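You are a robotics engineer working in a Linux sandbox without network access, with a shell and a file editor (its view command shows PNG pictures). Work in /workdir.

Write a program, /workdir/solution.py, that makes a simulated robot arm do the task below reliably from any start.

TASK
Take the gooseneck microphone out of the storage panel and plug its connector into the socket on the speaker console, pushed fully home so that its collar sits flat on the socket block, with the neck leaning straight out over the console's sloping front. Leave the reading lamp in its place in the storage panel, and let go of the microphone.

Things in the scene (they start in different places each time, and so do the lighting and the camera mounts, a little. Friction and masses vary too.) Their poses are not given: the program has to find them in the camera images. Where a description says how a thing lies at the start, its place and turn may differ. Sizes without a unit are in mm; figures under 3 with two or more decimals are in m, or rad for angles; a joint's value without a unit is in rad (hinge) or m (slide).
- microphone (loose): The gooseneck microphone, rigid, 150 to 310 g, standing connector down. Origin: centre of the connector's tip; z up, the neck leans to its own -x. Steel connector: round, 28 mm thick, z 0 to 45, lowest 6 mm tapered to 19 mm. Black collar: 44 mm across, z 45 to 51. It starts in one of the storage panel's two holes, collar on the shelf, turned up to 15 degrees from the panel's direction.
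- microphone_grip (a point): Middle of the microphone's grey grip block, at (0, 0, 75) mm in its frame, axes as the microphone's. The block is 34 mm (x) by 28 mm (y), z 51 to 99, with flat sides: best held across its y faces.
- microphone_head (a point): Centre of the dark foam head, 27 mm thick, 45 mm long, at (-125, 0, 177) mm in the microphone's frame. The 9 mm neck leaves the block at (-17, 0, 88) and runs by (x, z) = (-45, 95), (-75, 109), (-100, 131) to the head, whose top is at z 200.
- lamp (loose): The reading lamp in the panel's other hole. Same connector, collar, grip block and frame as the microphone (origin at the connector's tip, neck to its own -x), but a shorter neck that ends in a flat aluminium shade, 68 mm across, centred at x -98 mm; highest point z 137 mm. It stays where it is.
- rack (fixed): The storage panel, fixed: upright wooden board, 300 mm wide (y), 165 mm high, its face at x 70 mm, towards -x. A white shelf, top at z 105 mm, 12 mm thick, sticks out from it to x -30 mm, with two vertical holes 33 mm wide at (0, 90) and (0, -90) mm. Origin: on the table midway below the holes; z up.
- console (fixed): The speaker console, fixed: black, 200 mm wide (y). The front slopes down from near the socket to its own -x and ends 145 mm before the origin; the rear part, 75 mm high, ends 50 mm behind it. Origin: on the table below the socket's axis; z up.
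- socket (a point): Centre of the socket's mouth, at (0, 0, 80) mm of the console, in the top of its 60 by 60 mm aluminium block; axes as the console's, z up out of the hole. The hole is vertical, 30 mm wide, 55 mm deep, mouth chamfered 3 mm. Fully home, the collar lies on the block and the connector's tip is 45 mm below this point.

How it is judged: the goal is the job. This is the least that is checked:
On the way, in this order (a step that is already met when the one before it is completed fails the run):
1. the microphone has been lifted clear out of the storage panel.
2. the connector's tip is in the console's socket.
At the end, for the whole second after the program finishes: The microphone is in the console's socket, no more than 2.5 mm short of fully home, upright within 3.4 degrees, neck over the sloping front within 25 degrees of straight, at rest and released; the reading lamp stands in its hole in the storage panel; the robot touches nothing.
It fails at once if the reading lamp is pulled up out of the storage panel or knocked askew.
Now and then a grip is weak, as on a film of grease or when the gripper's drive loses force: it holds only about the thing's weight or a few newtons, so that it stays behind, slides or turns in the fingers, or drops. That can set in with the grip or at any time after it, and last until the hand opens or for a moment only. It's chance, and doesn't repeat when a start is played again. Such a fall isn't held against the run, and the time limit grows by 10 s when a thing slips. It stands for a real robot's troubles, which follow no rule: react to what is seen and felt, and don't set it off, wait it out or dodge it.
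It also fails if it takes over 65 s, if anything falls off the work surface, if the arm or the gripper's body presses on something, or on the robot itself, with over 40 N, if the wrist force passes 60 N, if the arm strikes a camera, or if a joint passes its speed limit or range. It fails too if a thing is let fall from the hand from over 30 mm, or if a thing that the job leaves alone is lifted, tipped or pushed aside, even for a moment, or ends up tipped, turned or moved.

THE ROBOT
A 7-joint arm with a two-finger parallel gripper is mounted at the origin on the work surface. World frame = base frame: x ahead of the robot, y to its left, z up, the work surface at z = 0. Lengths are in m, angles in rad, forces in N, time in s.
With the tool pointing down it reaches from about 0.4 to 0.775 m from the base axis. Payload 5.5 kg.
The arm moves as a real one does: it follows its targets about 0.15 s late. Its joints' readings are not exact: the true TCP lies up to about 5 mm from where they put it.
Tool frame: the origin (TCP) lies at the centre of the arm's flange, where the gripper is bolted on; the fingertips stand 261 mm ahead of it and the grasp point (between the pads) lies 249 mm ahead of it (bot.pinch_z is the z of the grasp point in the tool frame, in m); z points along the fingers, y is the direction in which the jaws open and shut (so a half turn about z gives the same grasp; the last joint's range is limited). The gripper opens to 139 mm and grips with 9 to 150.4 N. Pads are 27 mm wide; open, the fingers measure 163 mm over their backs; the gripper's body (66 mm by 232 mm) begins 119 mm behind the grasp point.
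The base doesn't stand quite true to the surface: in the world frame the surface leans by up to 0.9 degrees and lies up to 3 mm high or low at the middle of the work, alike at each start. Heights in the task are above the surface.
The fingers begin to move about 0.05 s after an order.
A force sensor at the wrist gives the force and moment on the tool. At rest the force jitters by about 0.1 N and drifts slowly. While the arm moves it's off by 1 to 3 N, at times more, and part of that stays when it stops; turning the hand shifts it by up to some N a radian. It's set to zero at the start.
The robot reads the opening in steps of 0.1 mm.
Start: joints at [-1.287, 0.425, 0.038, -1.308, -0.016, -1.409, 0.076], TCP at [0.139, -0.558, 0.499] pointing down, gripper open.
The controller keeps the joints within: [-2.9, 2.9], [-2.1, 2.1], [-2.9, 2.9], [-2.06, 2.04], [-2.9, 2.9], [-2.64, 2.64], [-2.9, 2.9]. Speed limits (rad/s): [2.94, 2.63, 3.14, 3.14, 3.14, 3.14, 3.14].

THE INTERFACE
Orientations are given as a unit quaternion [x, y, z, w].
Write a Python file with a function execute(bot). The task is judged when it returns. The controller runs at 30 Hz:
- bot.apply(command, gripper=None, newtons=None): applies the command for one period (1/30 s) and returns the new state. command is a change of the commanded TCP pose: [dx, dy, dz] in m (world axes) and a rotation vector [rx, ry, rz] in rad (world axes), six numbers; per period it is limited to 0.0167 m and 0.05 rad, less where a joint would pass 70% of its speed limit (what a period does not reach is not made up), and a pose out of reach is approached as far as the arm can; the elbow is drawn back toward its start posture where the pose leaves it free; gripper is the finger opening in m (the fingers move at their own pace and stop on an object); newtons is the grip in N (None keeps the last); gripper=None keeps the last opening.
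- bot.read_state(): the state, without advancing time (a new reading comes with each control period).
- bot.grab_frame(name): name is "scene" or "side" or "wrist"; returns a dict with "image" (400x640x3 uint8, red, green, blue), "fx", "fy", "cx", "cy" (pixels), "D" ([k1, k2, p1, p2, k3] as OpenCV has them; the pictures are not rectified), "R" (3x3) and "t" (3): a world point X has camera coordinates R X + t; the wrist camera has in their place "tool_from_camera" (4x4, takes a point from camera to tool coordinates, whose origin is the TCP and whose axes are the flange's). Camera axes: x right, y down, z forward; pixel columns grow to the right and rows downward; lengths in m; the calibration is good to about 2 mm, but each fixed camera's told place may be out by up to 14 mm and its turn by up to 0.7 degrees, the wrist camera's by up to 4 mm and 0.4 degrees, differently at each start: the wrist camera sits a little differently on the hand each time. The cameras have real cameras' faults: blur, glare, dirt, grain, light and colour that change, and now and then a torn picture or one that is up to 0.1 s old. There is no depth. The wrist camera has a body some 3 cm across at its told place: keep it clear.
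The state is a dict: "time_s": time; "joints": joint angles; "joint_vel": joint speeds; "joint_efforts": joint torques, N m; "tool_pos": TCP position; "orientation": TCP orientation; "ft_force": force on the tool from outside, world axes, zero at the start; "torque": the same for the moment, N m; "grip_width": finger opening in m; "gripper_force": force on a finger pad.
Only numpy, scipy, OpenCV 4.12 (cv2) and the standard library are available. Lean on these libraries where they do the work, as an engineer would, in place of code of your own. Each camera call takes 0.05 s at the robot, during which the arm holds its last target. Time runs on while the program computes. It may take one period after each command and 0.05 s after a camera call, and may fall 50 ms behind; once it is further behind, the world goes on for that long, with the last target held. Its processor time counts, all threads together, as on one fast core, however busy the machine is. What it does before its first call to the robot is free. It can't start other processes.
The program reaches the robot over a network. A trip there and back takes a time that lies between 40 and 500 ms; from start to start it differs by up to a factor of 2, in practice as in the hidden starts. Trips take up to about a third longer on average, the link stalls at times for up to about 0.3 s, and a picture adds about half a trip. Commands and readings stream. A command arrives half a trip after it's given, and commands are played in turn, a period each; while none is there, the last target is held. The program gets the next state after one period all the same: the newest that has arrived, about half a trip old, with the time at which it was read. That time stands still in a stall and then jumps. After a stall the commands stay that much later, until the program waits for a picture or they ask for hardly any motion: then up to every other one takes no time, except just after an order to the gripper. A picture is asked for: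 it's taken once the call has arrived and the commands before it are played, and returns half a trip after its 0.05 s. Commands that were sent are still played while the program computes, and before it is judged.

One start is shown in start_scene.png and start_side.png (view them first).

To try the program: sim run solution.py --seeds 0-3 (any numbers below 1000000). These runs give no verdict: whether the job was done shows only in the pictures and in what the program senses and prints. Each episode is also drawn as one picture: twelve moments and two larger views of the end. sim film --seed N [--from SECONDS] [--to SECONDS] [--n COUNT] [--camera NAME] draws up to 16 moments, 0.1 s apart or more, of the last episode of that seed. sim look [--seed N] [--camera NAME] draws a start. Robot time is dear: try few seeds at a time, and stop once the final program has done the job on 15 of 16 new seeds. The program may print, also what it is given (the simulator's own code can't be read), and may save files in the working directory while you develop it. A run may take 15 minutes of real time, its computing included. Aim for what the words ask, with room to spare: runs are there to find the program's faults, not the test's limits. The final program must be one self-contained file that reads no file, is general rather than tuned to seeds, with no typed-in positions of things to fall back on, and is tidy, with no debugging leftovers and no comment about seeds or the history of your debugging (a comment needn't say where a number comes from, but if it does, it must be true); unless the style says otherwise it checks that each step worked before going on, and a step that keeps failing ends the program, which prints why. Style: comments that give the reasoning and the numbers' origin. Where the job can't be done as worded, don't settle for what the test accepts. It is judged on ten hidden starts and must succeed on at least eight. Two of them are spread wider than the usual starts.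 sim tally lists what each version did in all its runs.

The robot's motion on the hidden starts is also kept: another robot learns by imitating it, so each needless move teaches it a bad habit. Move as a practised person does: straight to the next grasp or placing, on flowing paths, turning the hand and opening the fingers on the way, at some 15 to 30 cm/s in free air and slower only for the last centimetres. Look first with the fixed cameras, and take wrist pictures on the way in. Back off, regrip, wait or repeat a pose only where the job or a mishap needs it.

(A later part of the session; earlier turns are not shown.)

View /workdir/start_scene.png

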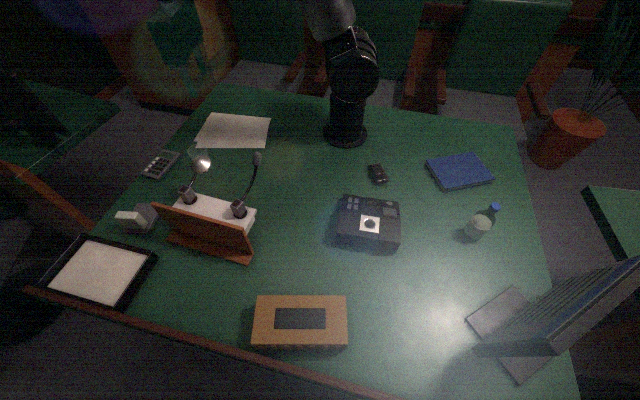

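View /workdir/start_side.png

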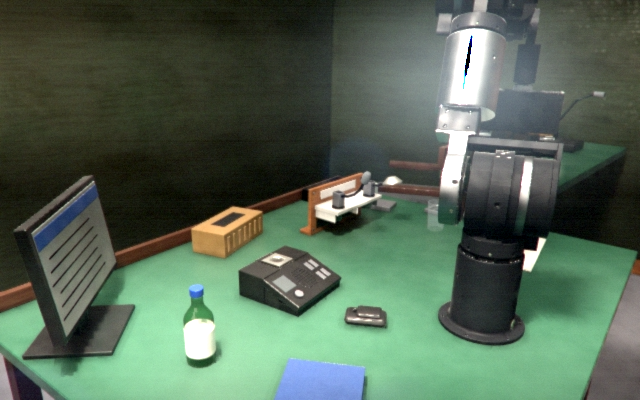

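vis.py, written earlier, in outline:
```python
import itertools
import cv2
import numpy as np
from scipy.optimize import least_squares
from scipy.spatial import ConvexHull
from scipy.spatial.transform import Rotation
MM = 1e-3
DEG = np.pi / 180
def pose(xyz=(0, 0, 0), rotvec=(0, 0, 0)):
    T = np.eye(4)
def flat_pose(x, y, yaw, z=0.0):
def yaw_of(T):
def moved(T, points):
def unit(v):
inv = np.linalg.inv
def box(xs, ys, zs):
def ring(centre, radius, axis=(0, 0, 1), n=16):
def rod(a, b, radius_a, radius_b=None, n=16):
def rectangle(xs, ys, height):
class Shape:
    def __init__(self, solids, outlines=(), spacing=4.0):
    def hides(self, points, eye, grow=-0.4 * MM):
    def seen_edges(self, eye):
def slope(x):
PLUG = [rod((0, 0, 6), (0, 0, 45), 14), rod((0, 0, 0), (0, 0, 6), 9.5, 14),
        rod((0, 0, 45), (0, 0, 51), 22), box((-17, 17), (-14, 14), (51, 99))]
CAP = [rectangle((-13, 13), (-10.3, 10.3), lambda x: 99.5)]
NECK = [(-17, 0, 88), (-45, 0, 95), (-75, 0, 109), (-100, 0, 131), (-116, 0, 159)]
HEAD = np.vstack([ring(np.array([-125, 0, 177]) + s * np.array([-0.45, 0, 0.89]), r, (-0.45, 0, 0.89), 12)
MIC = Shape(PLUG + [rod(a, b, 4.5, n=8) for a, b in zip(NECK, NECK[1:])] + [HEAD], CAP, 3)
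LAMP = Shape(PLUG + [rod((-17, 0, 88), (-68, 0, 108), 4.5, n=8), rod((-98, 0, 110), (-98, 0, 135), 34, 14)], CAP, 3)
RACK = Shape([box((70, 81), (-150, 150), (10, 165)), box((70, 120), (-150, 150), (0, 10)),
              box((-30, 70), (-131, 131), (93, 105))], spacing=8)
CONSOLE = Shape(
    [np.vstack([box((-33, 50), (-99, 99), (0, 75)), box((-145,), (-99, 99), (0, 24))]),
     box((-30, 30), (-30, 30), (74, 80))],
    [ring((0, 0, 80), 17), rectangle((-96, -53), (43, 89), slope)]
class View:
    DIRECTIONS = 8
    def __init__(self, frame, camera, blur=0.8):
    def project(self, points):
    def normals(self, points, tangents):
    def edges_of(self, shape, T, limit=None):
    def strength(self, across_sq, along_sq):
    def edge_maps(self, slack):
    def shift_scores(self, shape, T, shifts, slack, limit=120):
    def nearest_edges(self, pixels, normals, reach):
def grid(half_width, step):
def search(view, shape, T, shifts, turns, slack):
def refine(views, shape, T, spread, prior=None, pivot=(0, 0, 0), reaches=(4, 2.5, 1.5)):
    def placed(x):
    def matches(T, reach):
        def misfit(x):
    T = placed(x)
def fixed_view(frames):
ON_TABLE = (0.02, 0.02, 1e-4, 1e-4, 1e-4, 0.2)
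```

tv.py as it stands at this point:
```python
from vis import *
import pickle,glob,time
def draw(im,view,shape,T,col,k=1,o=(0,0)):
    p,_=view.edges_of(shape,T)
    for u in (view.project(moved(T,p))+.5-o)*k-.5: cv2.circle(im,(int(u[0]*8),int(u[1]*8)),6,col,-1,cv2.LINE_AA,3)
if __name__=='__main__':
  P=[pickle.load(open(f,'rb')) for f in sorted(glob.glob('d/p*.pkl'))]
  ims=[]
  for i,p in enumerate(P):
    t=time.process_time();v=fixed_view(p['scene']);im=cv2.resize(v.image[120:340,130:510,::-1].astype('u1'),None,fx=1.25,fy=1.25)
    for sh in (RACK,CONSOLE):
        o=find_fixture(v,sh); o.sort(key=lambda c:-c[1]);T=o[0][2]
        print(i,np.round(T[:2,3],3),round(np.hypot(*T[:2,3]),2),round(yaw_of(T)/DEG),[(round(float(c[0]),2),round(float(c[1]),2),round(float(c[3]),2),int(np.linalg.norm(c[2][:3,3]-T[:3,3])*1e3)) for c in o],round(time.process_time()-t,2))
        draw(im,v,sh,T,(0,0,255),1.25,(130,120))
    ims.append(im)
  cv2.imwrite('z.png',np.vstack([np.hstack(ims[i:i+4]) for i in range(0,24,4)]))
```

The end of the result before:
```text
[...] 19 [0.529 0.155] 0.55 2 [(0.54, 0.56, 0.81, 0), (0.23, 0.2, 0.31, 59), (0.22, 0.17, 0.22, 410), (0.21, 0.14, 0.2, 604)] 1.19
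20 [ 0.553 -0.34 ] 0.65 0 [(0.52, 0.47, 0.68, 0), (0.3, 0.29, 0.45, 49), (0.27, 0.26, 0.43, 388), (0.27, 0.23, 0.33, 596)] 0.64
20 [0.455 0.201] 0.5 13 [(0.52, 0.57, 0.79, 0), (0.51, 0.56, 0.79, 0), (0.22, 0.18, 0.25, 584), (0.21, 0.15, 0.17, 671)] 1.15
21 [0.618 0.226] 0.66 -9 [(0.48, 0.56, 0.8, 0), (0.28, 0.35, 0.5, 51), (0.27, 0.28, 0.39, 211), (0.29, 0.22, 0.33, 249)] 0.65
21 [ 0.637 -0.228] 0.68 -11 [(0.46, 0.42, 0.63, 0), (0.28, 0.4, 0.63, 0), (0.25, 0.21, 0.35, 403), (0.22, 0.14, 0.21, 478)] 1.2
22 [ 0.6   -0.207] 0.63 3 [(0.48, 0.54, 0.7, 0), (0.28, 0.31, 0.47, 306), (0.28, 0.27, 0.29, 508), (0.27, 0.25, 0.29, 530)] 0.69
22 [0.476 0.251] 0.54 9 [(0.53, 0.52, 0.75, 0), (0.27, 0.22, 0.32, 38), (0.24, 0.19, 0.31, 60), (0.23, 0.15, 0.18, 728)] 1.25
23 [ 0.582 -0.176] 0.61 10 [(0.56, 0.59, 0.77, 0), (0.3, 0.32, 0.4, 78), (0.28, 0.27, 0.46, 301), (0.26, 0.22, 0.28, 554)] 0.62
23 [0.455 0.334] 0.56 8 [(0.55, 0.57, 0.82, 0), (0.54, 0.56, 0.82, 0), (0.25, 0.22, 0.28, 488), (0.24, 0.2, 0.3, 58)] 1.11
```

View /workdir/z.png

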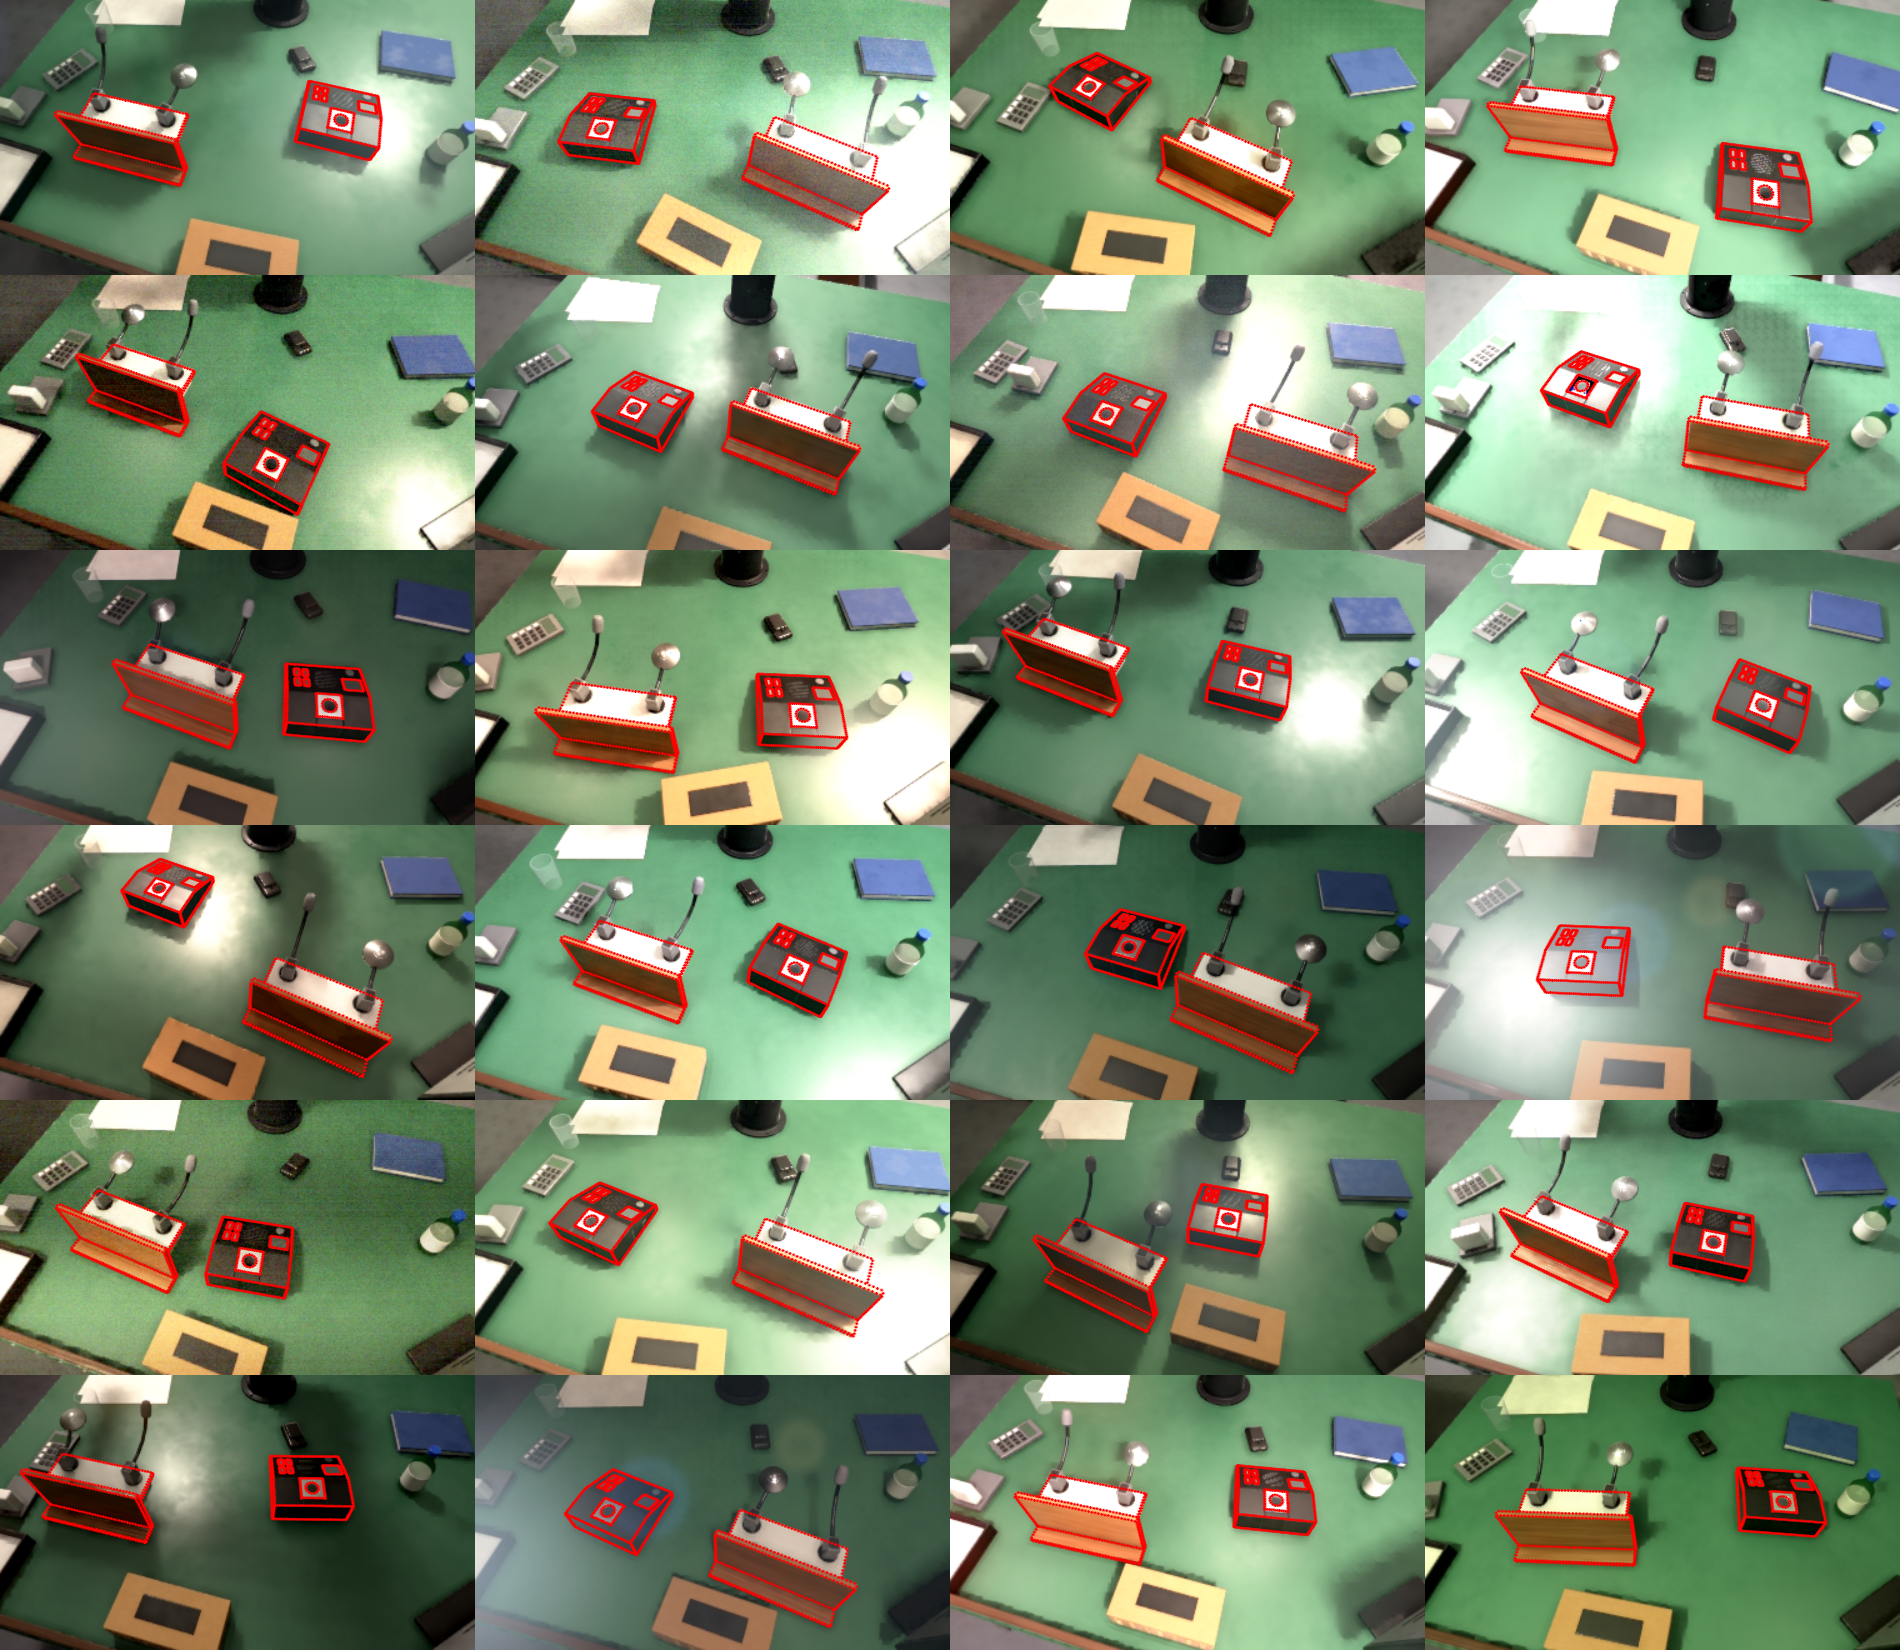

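```bash
cd /workdir; cat > t3.py <<'E'
from vis import *
import pickle,glob
from tv import draw
P=[pickle.load(open(f,'rb')) for f in sorted(glob.glob('d/p*.pkl'))]
l,fr=pickle.load(open('d/ex.pkl','rb'))
print(np.array([np.array(p['wrist'][0]['tool_from_camera'])[:3,3] for p in P]).std(0))
ims=[]
for f,w in [(P[1]['wrist'][0],138.75),(P[3]['wrist'][0],138.75),(fr[3][0],70),(fr[4][0],28)]:
    v=View(f,np.array(f['tool_from_camera']))
    im=cv2.resize((255*(v.image[205:305,20:520,::-1]/255)**.6).astype('u1'),None,fx=4,fy=4,interpolation=cv2.INTER_CUBIC)
    sh=Shape([box((-13.5,13.5),(s*w/2,s*(w/2+12)),(130,261)) for s in(1,-1)]+[box((-33,33),(-116,116),(20,130))],spacing=2)
    draw(im,v,sh,np.eye(4),(0,0,255),4,(20,205));ims.append(im)
cv2.imwrite('z.png',np.vstack(ims))
E
python3 t3.py
```

View /workdir/z.png

```text
[1.61451448e-06 5.38217402e-06 6.20832236e-06]
```

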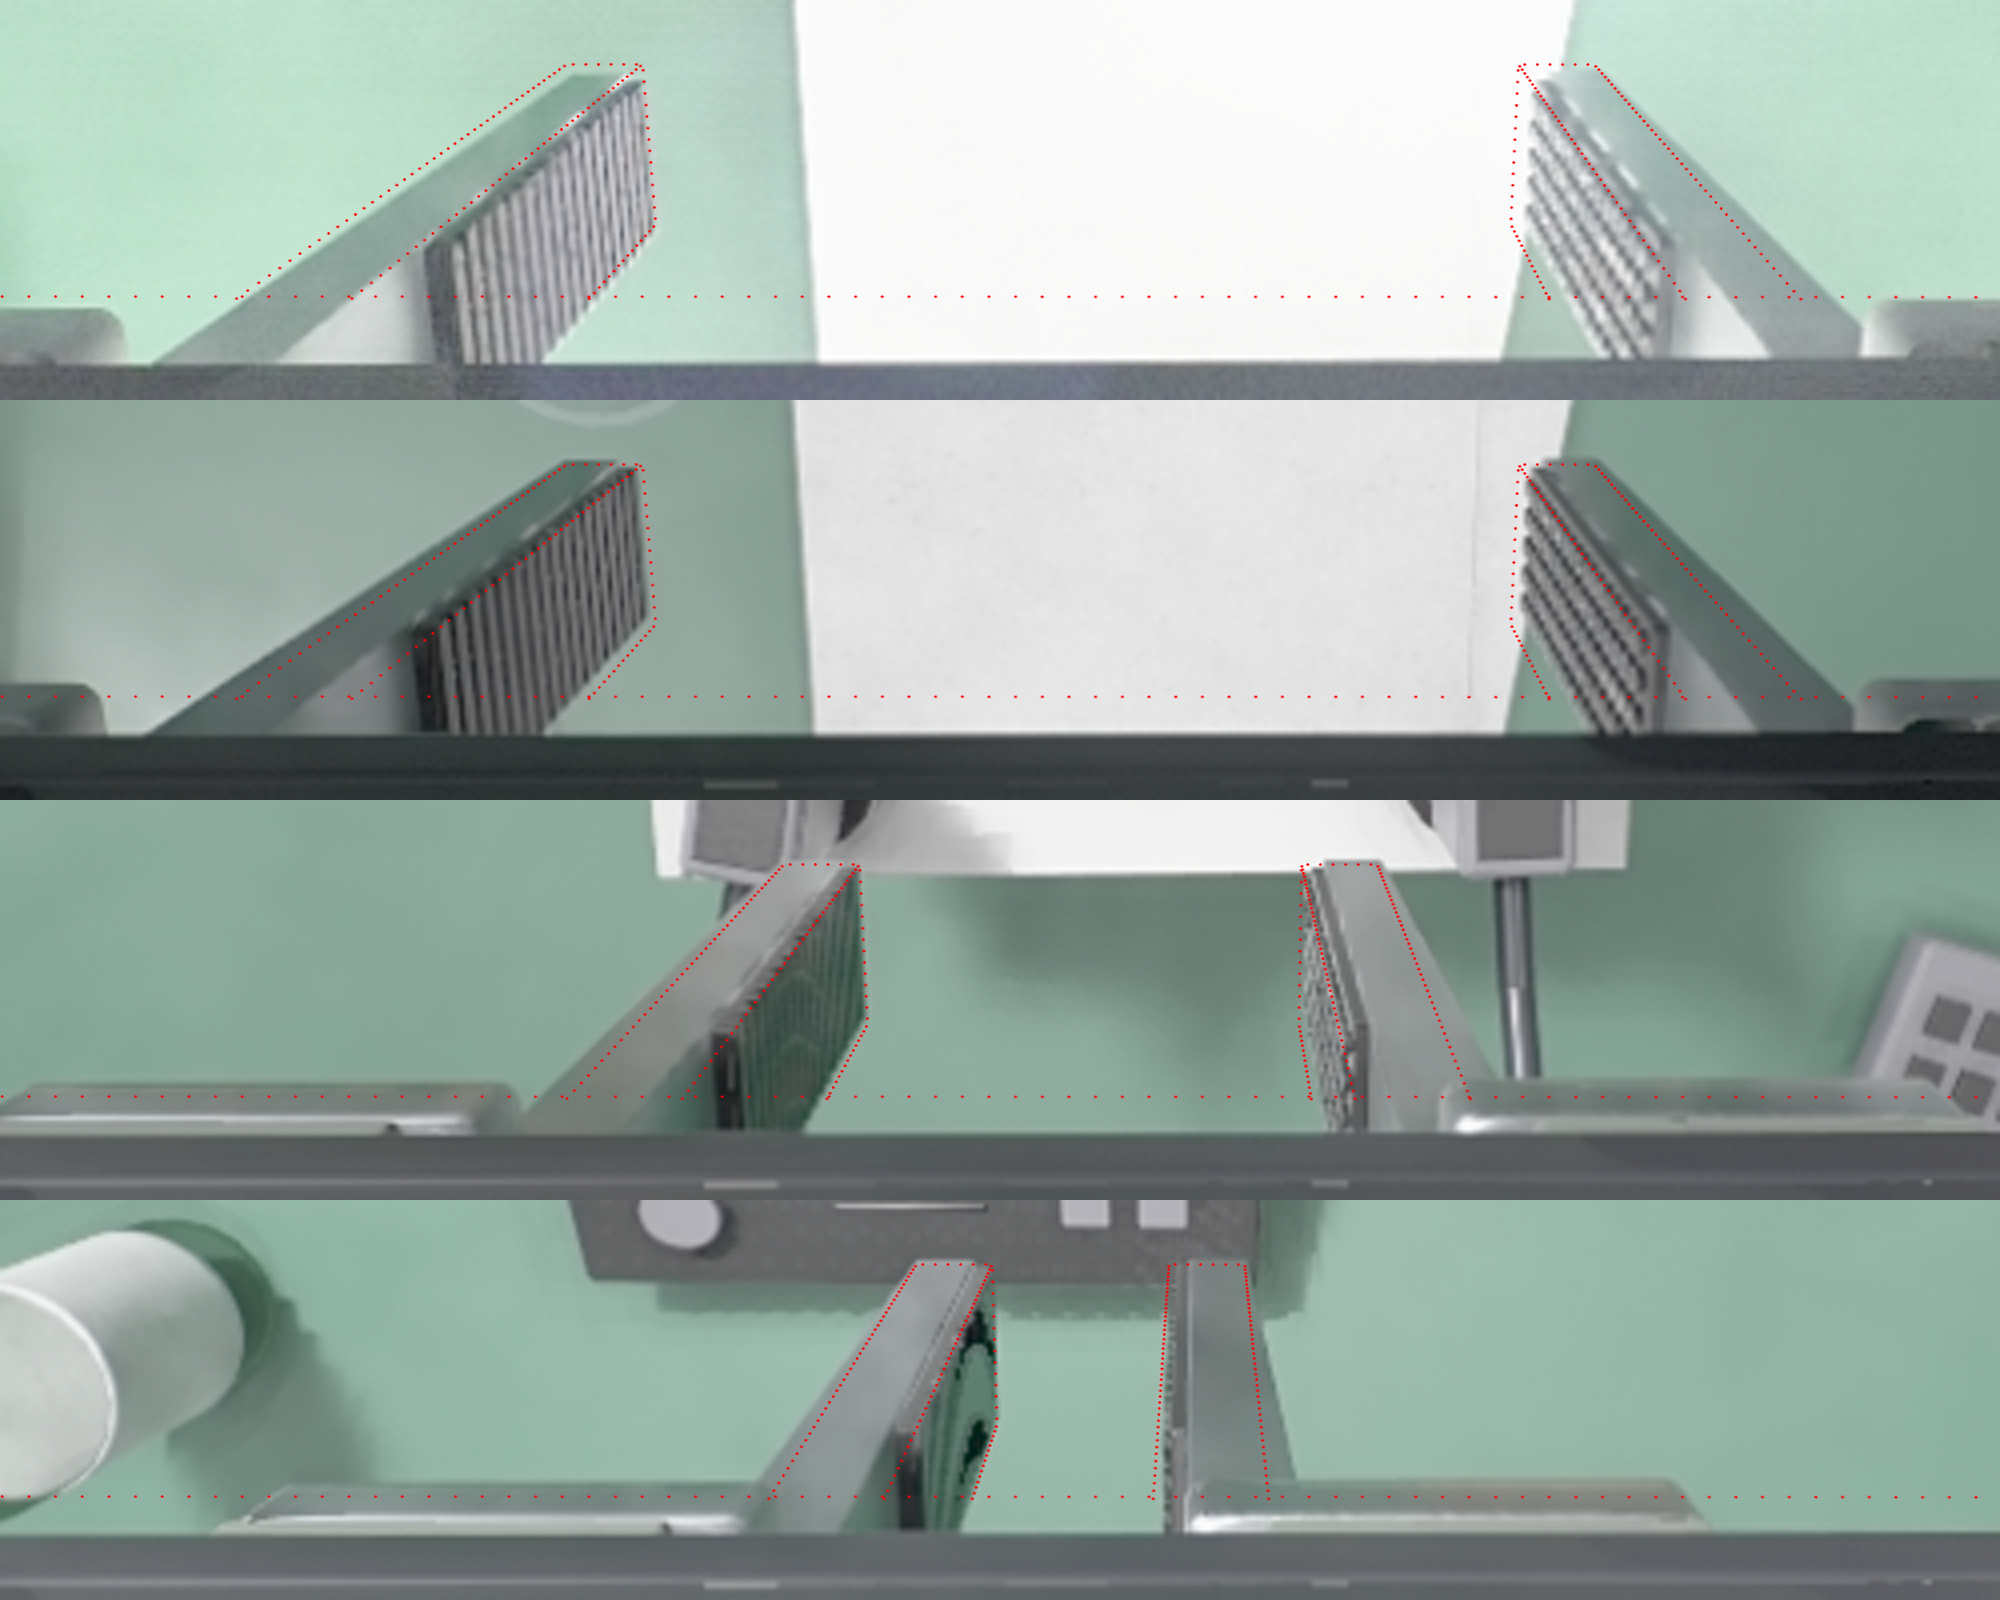

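```bash
cd /workdir; cat > t3.py <<'E'
from vis import *
import pickle,glob
from tv import draw
from scipy.optimize import minimize
np.set_printoptions(precision=2,suppress=True)
P=[pickle.load(open(f,'rb')) for f in sorted(glob.glob('d/p*.pkl'))]
l,fr=pickle.load(open('d/ex.pkl','rb'))
F=[(p['wrist'][0],138.75) for p in P]+[(fr[3][0],70),(fr[4][0],28)]
V=[View(f,np.array(f['tool_from_camera'])) for f,w in F]
def hand(w,q):
    so=[box((-33,33),(-116,116),(20,q[0]))]
    for s in (1,-1):
        so.append(np.vstack([box((-q[1],q[1]),(s*(w/2+q[2]),s*(w/2+q[3])),(q[7],)),box((-q[1],q[1]),(s*(w/2+q[2]),s*(w/2+q[4])),(160,))]))
        so.append(box((-q[5],q[5]),(s*(w/2+q[8]),s*(w/2+q[2])),(q[6],q[7])))
    return Shape(so,spacing=3)
q=np.array([123,13.5,3.5,12,17,13,205,261,0.3])
C=V[0].camera[:3,3]
Ts=[np.eye(4)]*len(V)
for it in range(4):
    out=[];sh={w:hand(w,q) for w in (138.75,70,28)}
    for i,(v,(f,w)) in enumerate(zip(V,F)):
        s,T=search(v,sh[w],np.eye(4),grid(.005,.0005),[0],1,)
        T,sc=refine([v],sh[w],T,[.002]*3+[.2*DEG]*3,prior=np.eye(4),pivot=C);Ts[i]=T
        out.append(np.r_[(moved(T,C)-C)*1e3,Rotation.from_matrix(T[:3,:3]).as_rotvec()/DEG,(moved(T,[0,0,.25])-[0,0,.25])*1e3,sc])
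    out=np.array(out);print(q,'\n',out[:24].mean(0),out[:24].std(0))
    if it==3:break
    M=pose(out[:24,:3].mean(0)*MM+C,out[:24,3:6].mean(0)*DEG)@pose(-C)
    def cost(q):
        h=hand(138.75,q);p,t=V[0].edges_of(h,np.eye(4));c=0
        for v,T in zip(V[:24],Ts):
            T=inv(M)@T;w=moved(T,p);d,s=v.nearest_edges(v.project(w),v.normals(w,t),2);c-=np.mean(s*np.exp(-d*d))
        return c
    for k in list(range(9))*2:
        ds=np.linspace(-1,1,9)*[2,.8,1,1,2,1,6,1,1][k];q[k]+=ds[np.argmin([cost(q+np.eye(9)[k]*d) for d in ds])]
print(out)
ims=[]
for i in (1,3,24,25):
    v=V[i];im=cv2.resize((255*(v.image[205:305,20:520,::-1]/255)**.6).astype('u1'),None,fx=4,fy=4,interpolation=cv2.INTER_CUBIC)
    draw(im,v,sh[F[i][1]],Ts[i],(0,0,255),4,(20,205));ims.append(im)
cv2.imwrite('z.png',np.vstack(ims))
E
OMP_NUM_THREADS=1 python3 t3.py
```

View /workdir/z.png

```text
[123.   13.5   3.5  12.   17.   13.  205.  261.    0.3] 
 [-0.13 -0.    0.14 -0.04 -0.03 -0.04 -0.27  0.21  0.1   0.59] [1.44 1.38 1.2  0.08 0.15 0.14 1.56 1.51 1.17 0.05]
[123.    13.3    3.5   12.75  16.    12.5  203.5  261.75   1.05] 
 [ 0.07 -0.02 -0.44 -0.06  0.01 -0.03  0.09  0.25 -0.41  0.68] [1.54 1.33 1.43 0.11 0.12 0.14 1.58 1.51 1.47 0.05]
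[123.    13.3    3.5   13.    16.    12.5  203.5  261.75   1.05] 
 [ 0.09 -0.02 -0.34 -0.05 -0.02 -0.03 -0.01  0.22 -0.36  0.68] [1.54 1.33 1.43 0.11 0.12 0.14 1.58 1.51 1.47 0.05]
[123.    13.3    3.5   13.    16.    12.5  203.5  261.75   1.05] 
 [ 0.09 -0.02 -0.34 -0.05 -0.02 -0.03 -0.01  0.22 -0.36  0.68] [1.54 1.33 1.43 0.11 0.12 0.14 1.58 1.51 1.47 0.05]
[[-0.82 -2.55  0.33  0.07 -0.07 -0.19 -1.15 -2.54  0.21  0.74]
 [-1.38  1.43 -0.42  0.14 -0.07 -0.21 -1.72  1.16 -0.56  0.7 ]
 [-2.11  0.55  1.17 -0.2  -0.04  0.12 -2.22  1.2   1.18  0.63]
 [ 0.88  0.2  -0.9   0.05 -0.05 -0.12  0.64  0.17 -1.    0.74]
 [ 3.5   0.88  2.29 -0.13  0.03  0.08  3.65  1.28  2.37  0.7 ]
 [ 1.1   0.52 -1.47  0.07  0.1  -0.17  1.43  0.48 -1.36  0.68]
 [ 0.34  1.21 -1.97  0.03 -0.01 -0.2   0.23  1.37 -1.99  0.69]
 [-0.08 -1.07 -0.18 -0.14 -0.11  0.21 -0.43 -0.81 -0.29  0.58]
 [ 0.76 -1.21  0.16 -0.06 -0.16 -0.26  0.02 -0.61 -0.06  0.7 ]
 [ 0.33  1.76 -0.77 -0.08  0.17 -0.04  0.98  2.13 -0.51  0.66]
 [-1.49 -2.14  2.55  0.11 -0.04 -0.11 -1.68 -2.43  2.46  0.75]
 [ 2.06 -0.14 -1.81  0.03 -0.1  -0.    1.66 -0.25 -1.96  0.61]
 [-2.39  0.84  2.26 -0.27 -0.05 -0.01 -2.61  1.95  2.27  0.71]
 [-0.04  1.94 -1.31 -0.17  0.21 -0.01  0.81  2.63 -0.95  0.75]
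 [ 1.85 -3.18 -1.43  0.07 -0.32  0.    0.57 -3.49 -1.92  0.67]
 [-1.24 -0.5  -1.21 -0.1  -0.14  0.06 -1.79 -0.17 -1.38  0.61]
 [-1.06  1.27 -0.24  0.04  0.03 -0.06 -0.97  1.2  -0.22  0.68]
 [ 2.83 -0.48 -1.96 -0.15  0.02  0.19  3.   -0.17 -1.88  0.71]
 [-1.8   0.48 -2.09 -0.14  0.03  0.09 -1.63  0.9  -1.99  0.61]
 [-0.61 -1.74  0.27 -0.07  0.15  0.23  0.07 -1.81  0.51  0.65]
 [ 1.02  0.26 -0.53  0.02 -0.15 -0.13  0.39  0.36 -0.75  0.71]
 [ 1.65  0.08 -0.36 -0.17  0.07 -0.06  1.9   0.83 -0.21  0.73]
 [-0.97  0.76  1.78 -0.02  0.11 -0.19 -0.58  1.11  1.94  0.72]
 [-0.1   0.34 -2.36 -0.15 -0.16  0.04 -0.73  0.89 -2.55  0.68]
 [-0.15 -0.07  1.17 -0.03 -0.01 -0.14 -0.23  0.23  1.16  0.68]
 [-1.36  0.13  3.84  0.17 -0.04 -0.04 -1.53 -0.52  3.73  0.66]]
```

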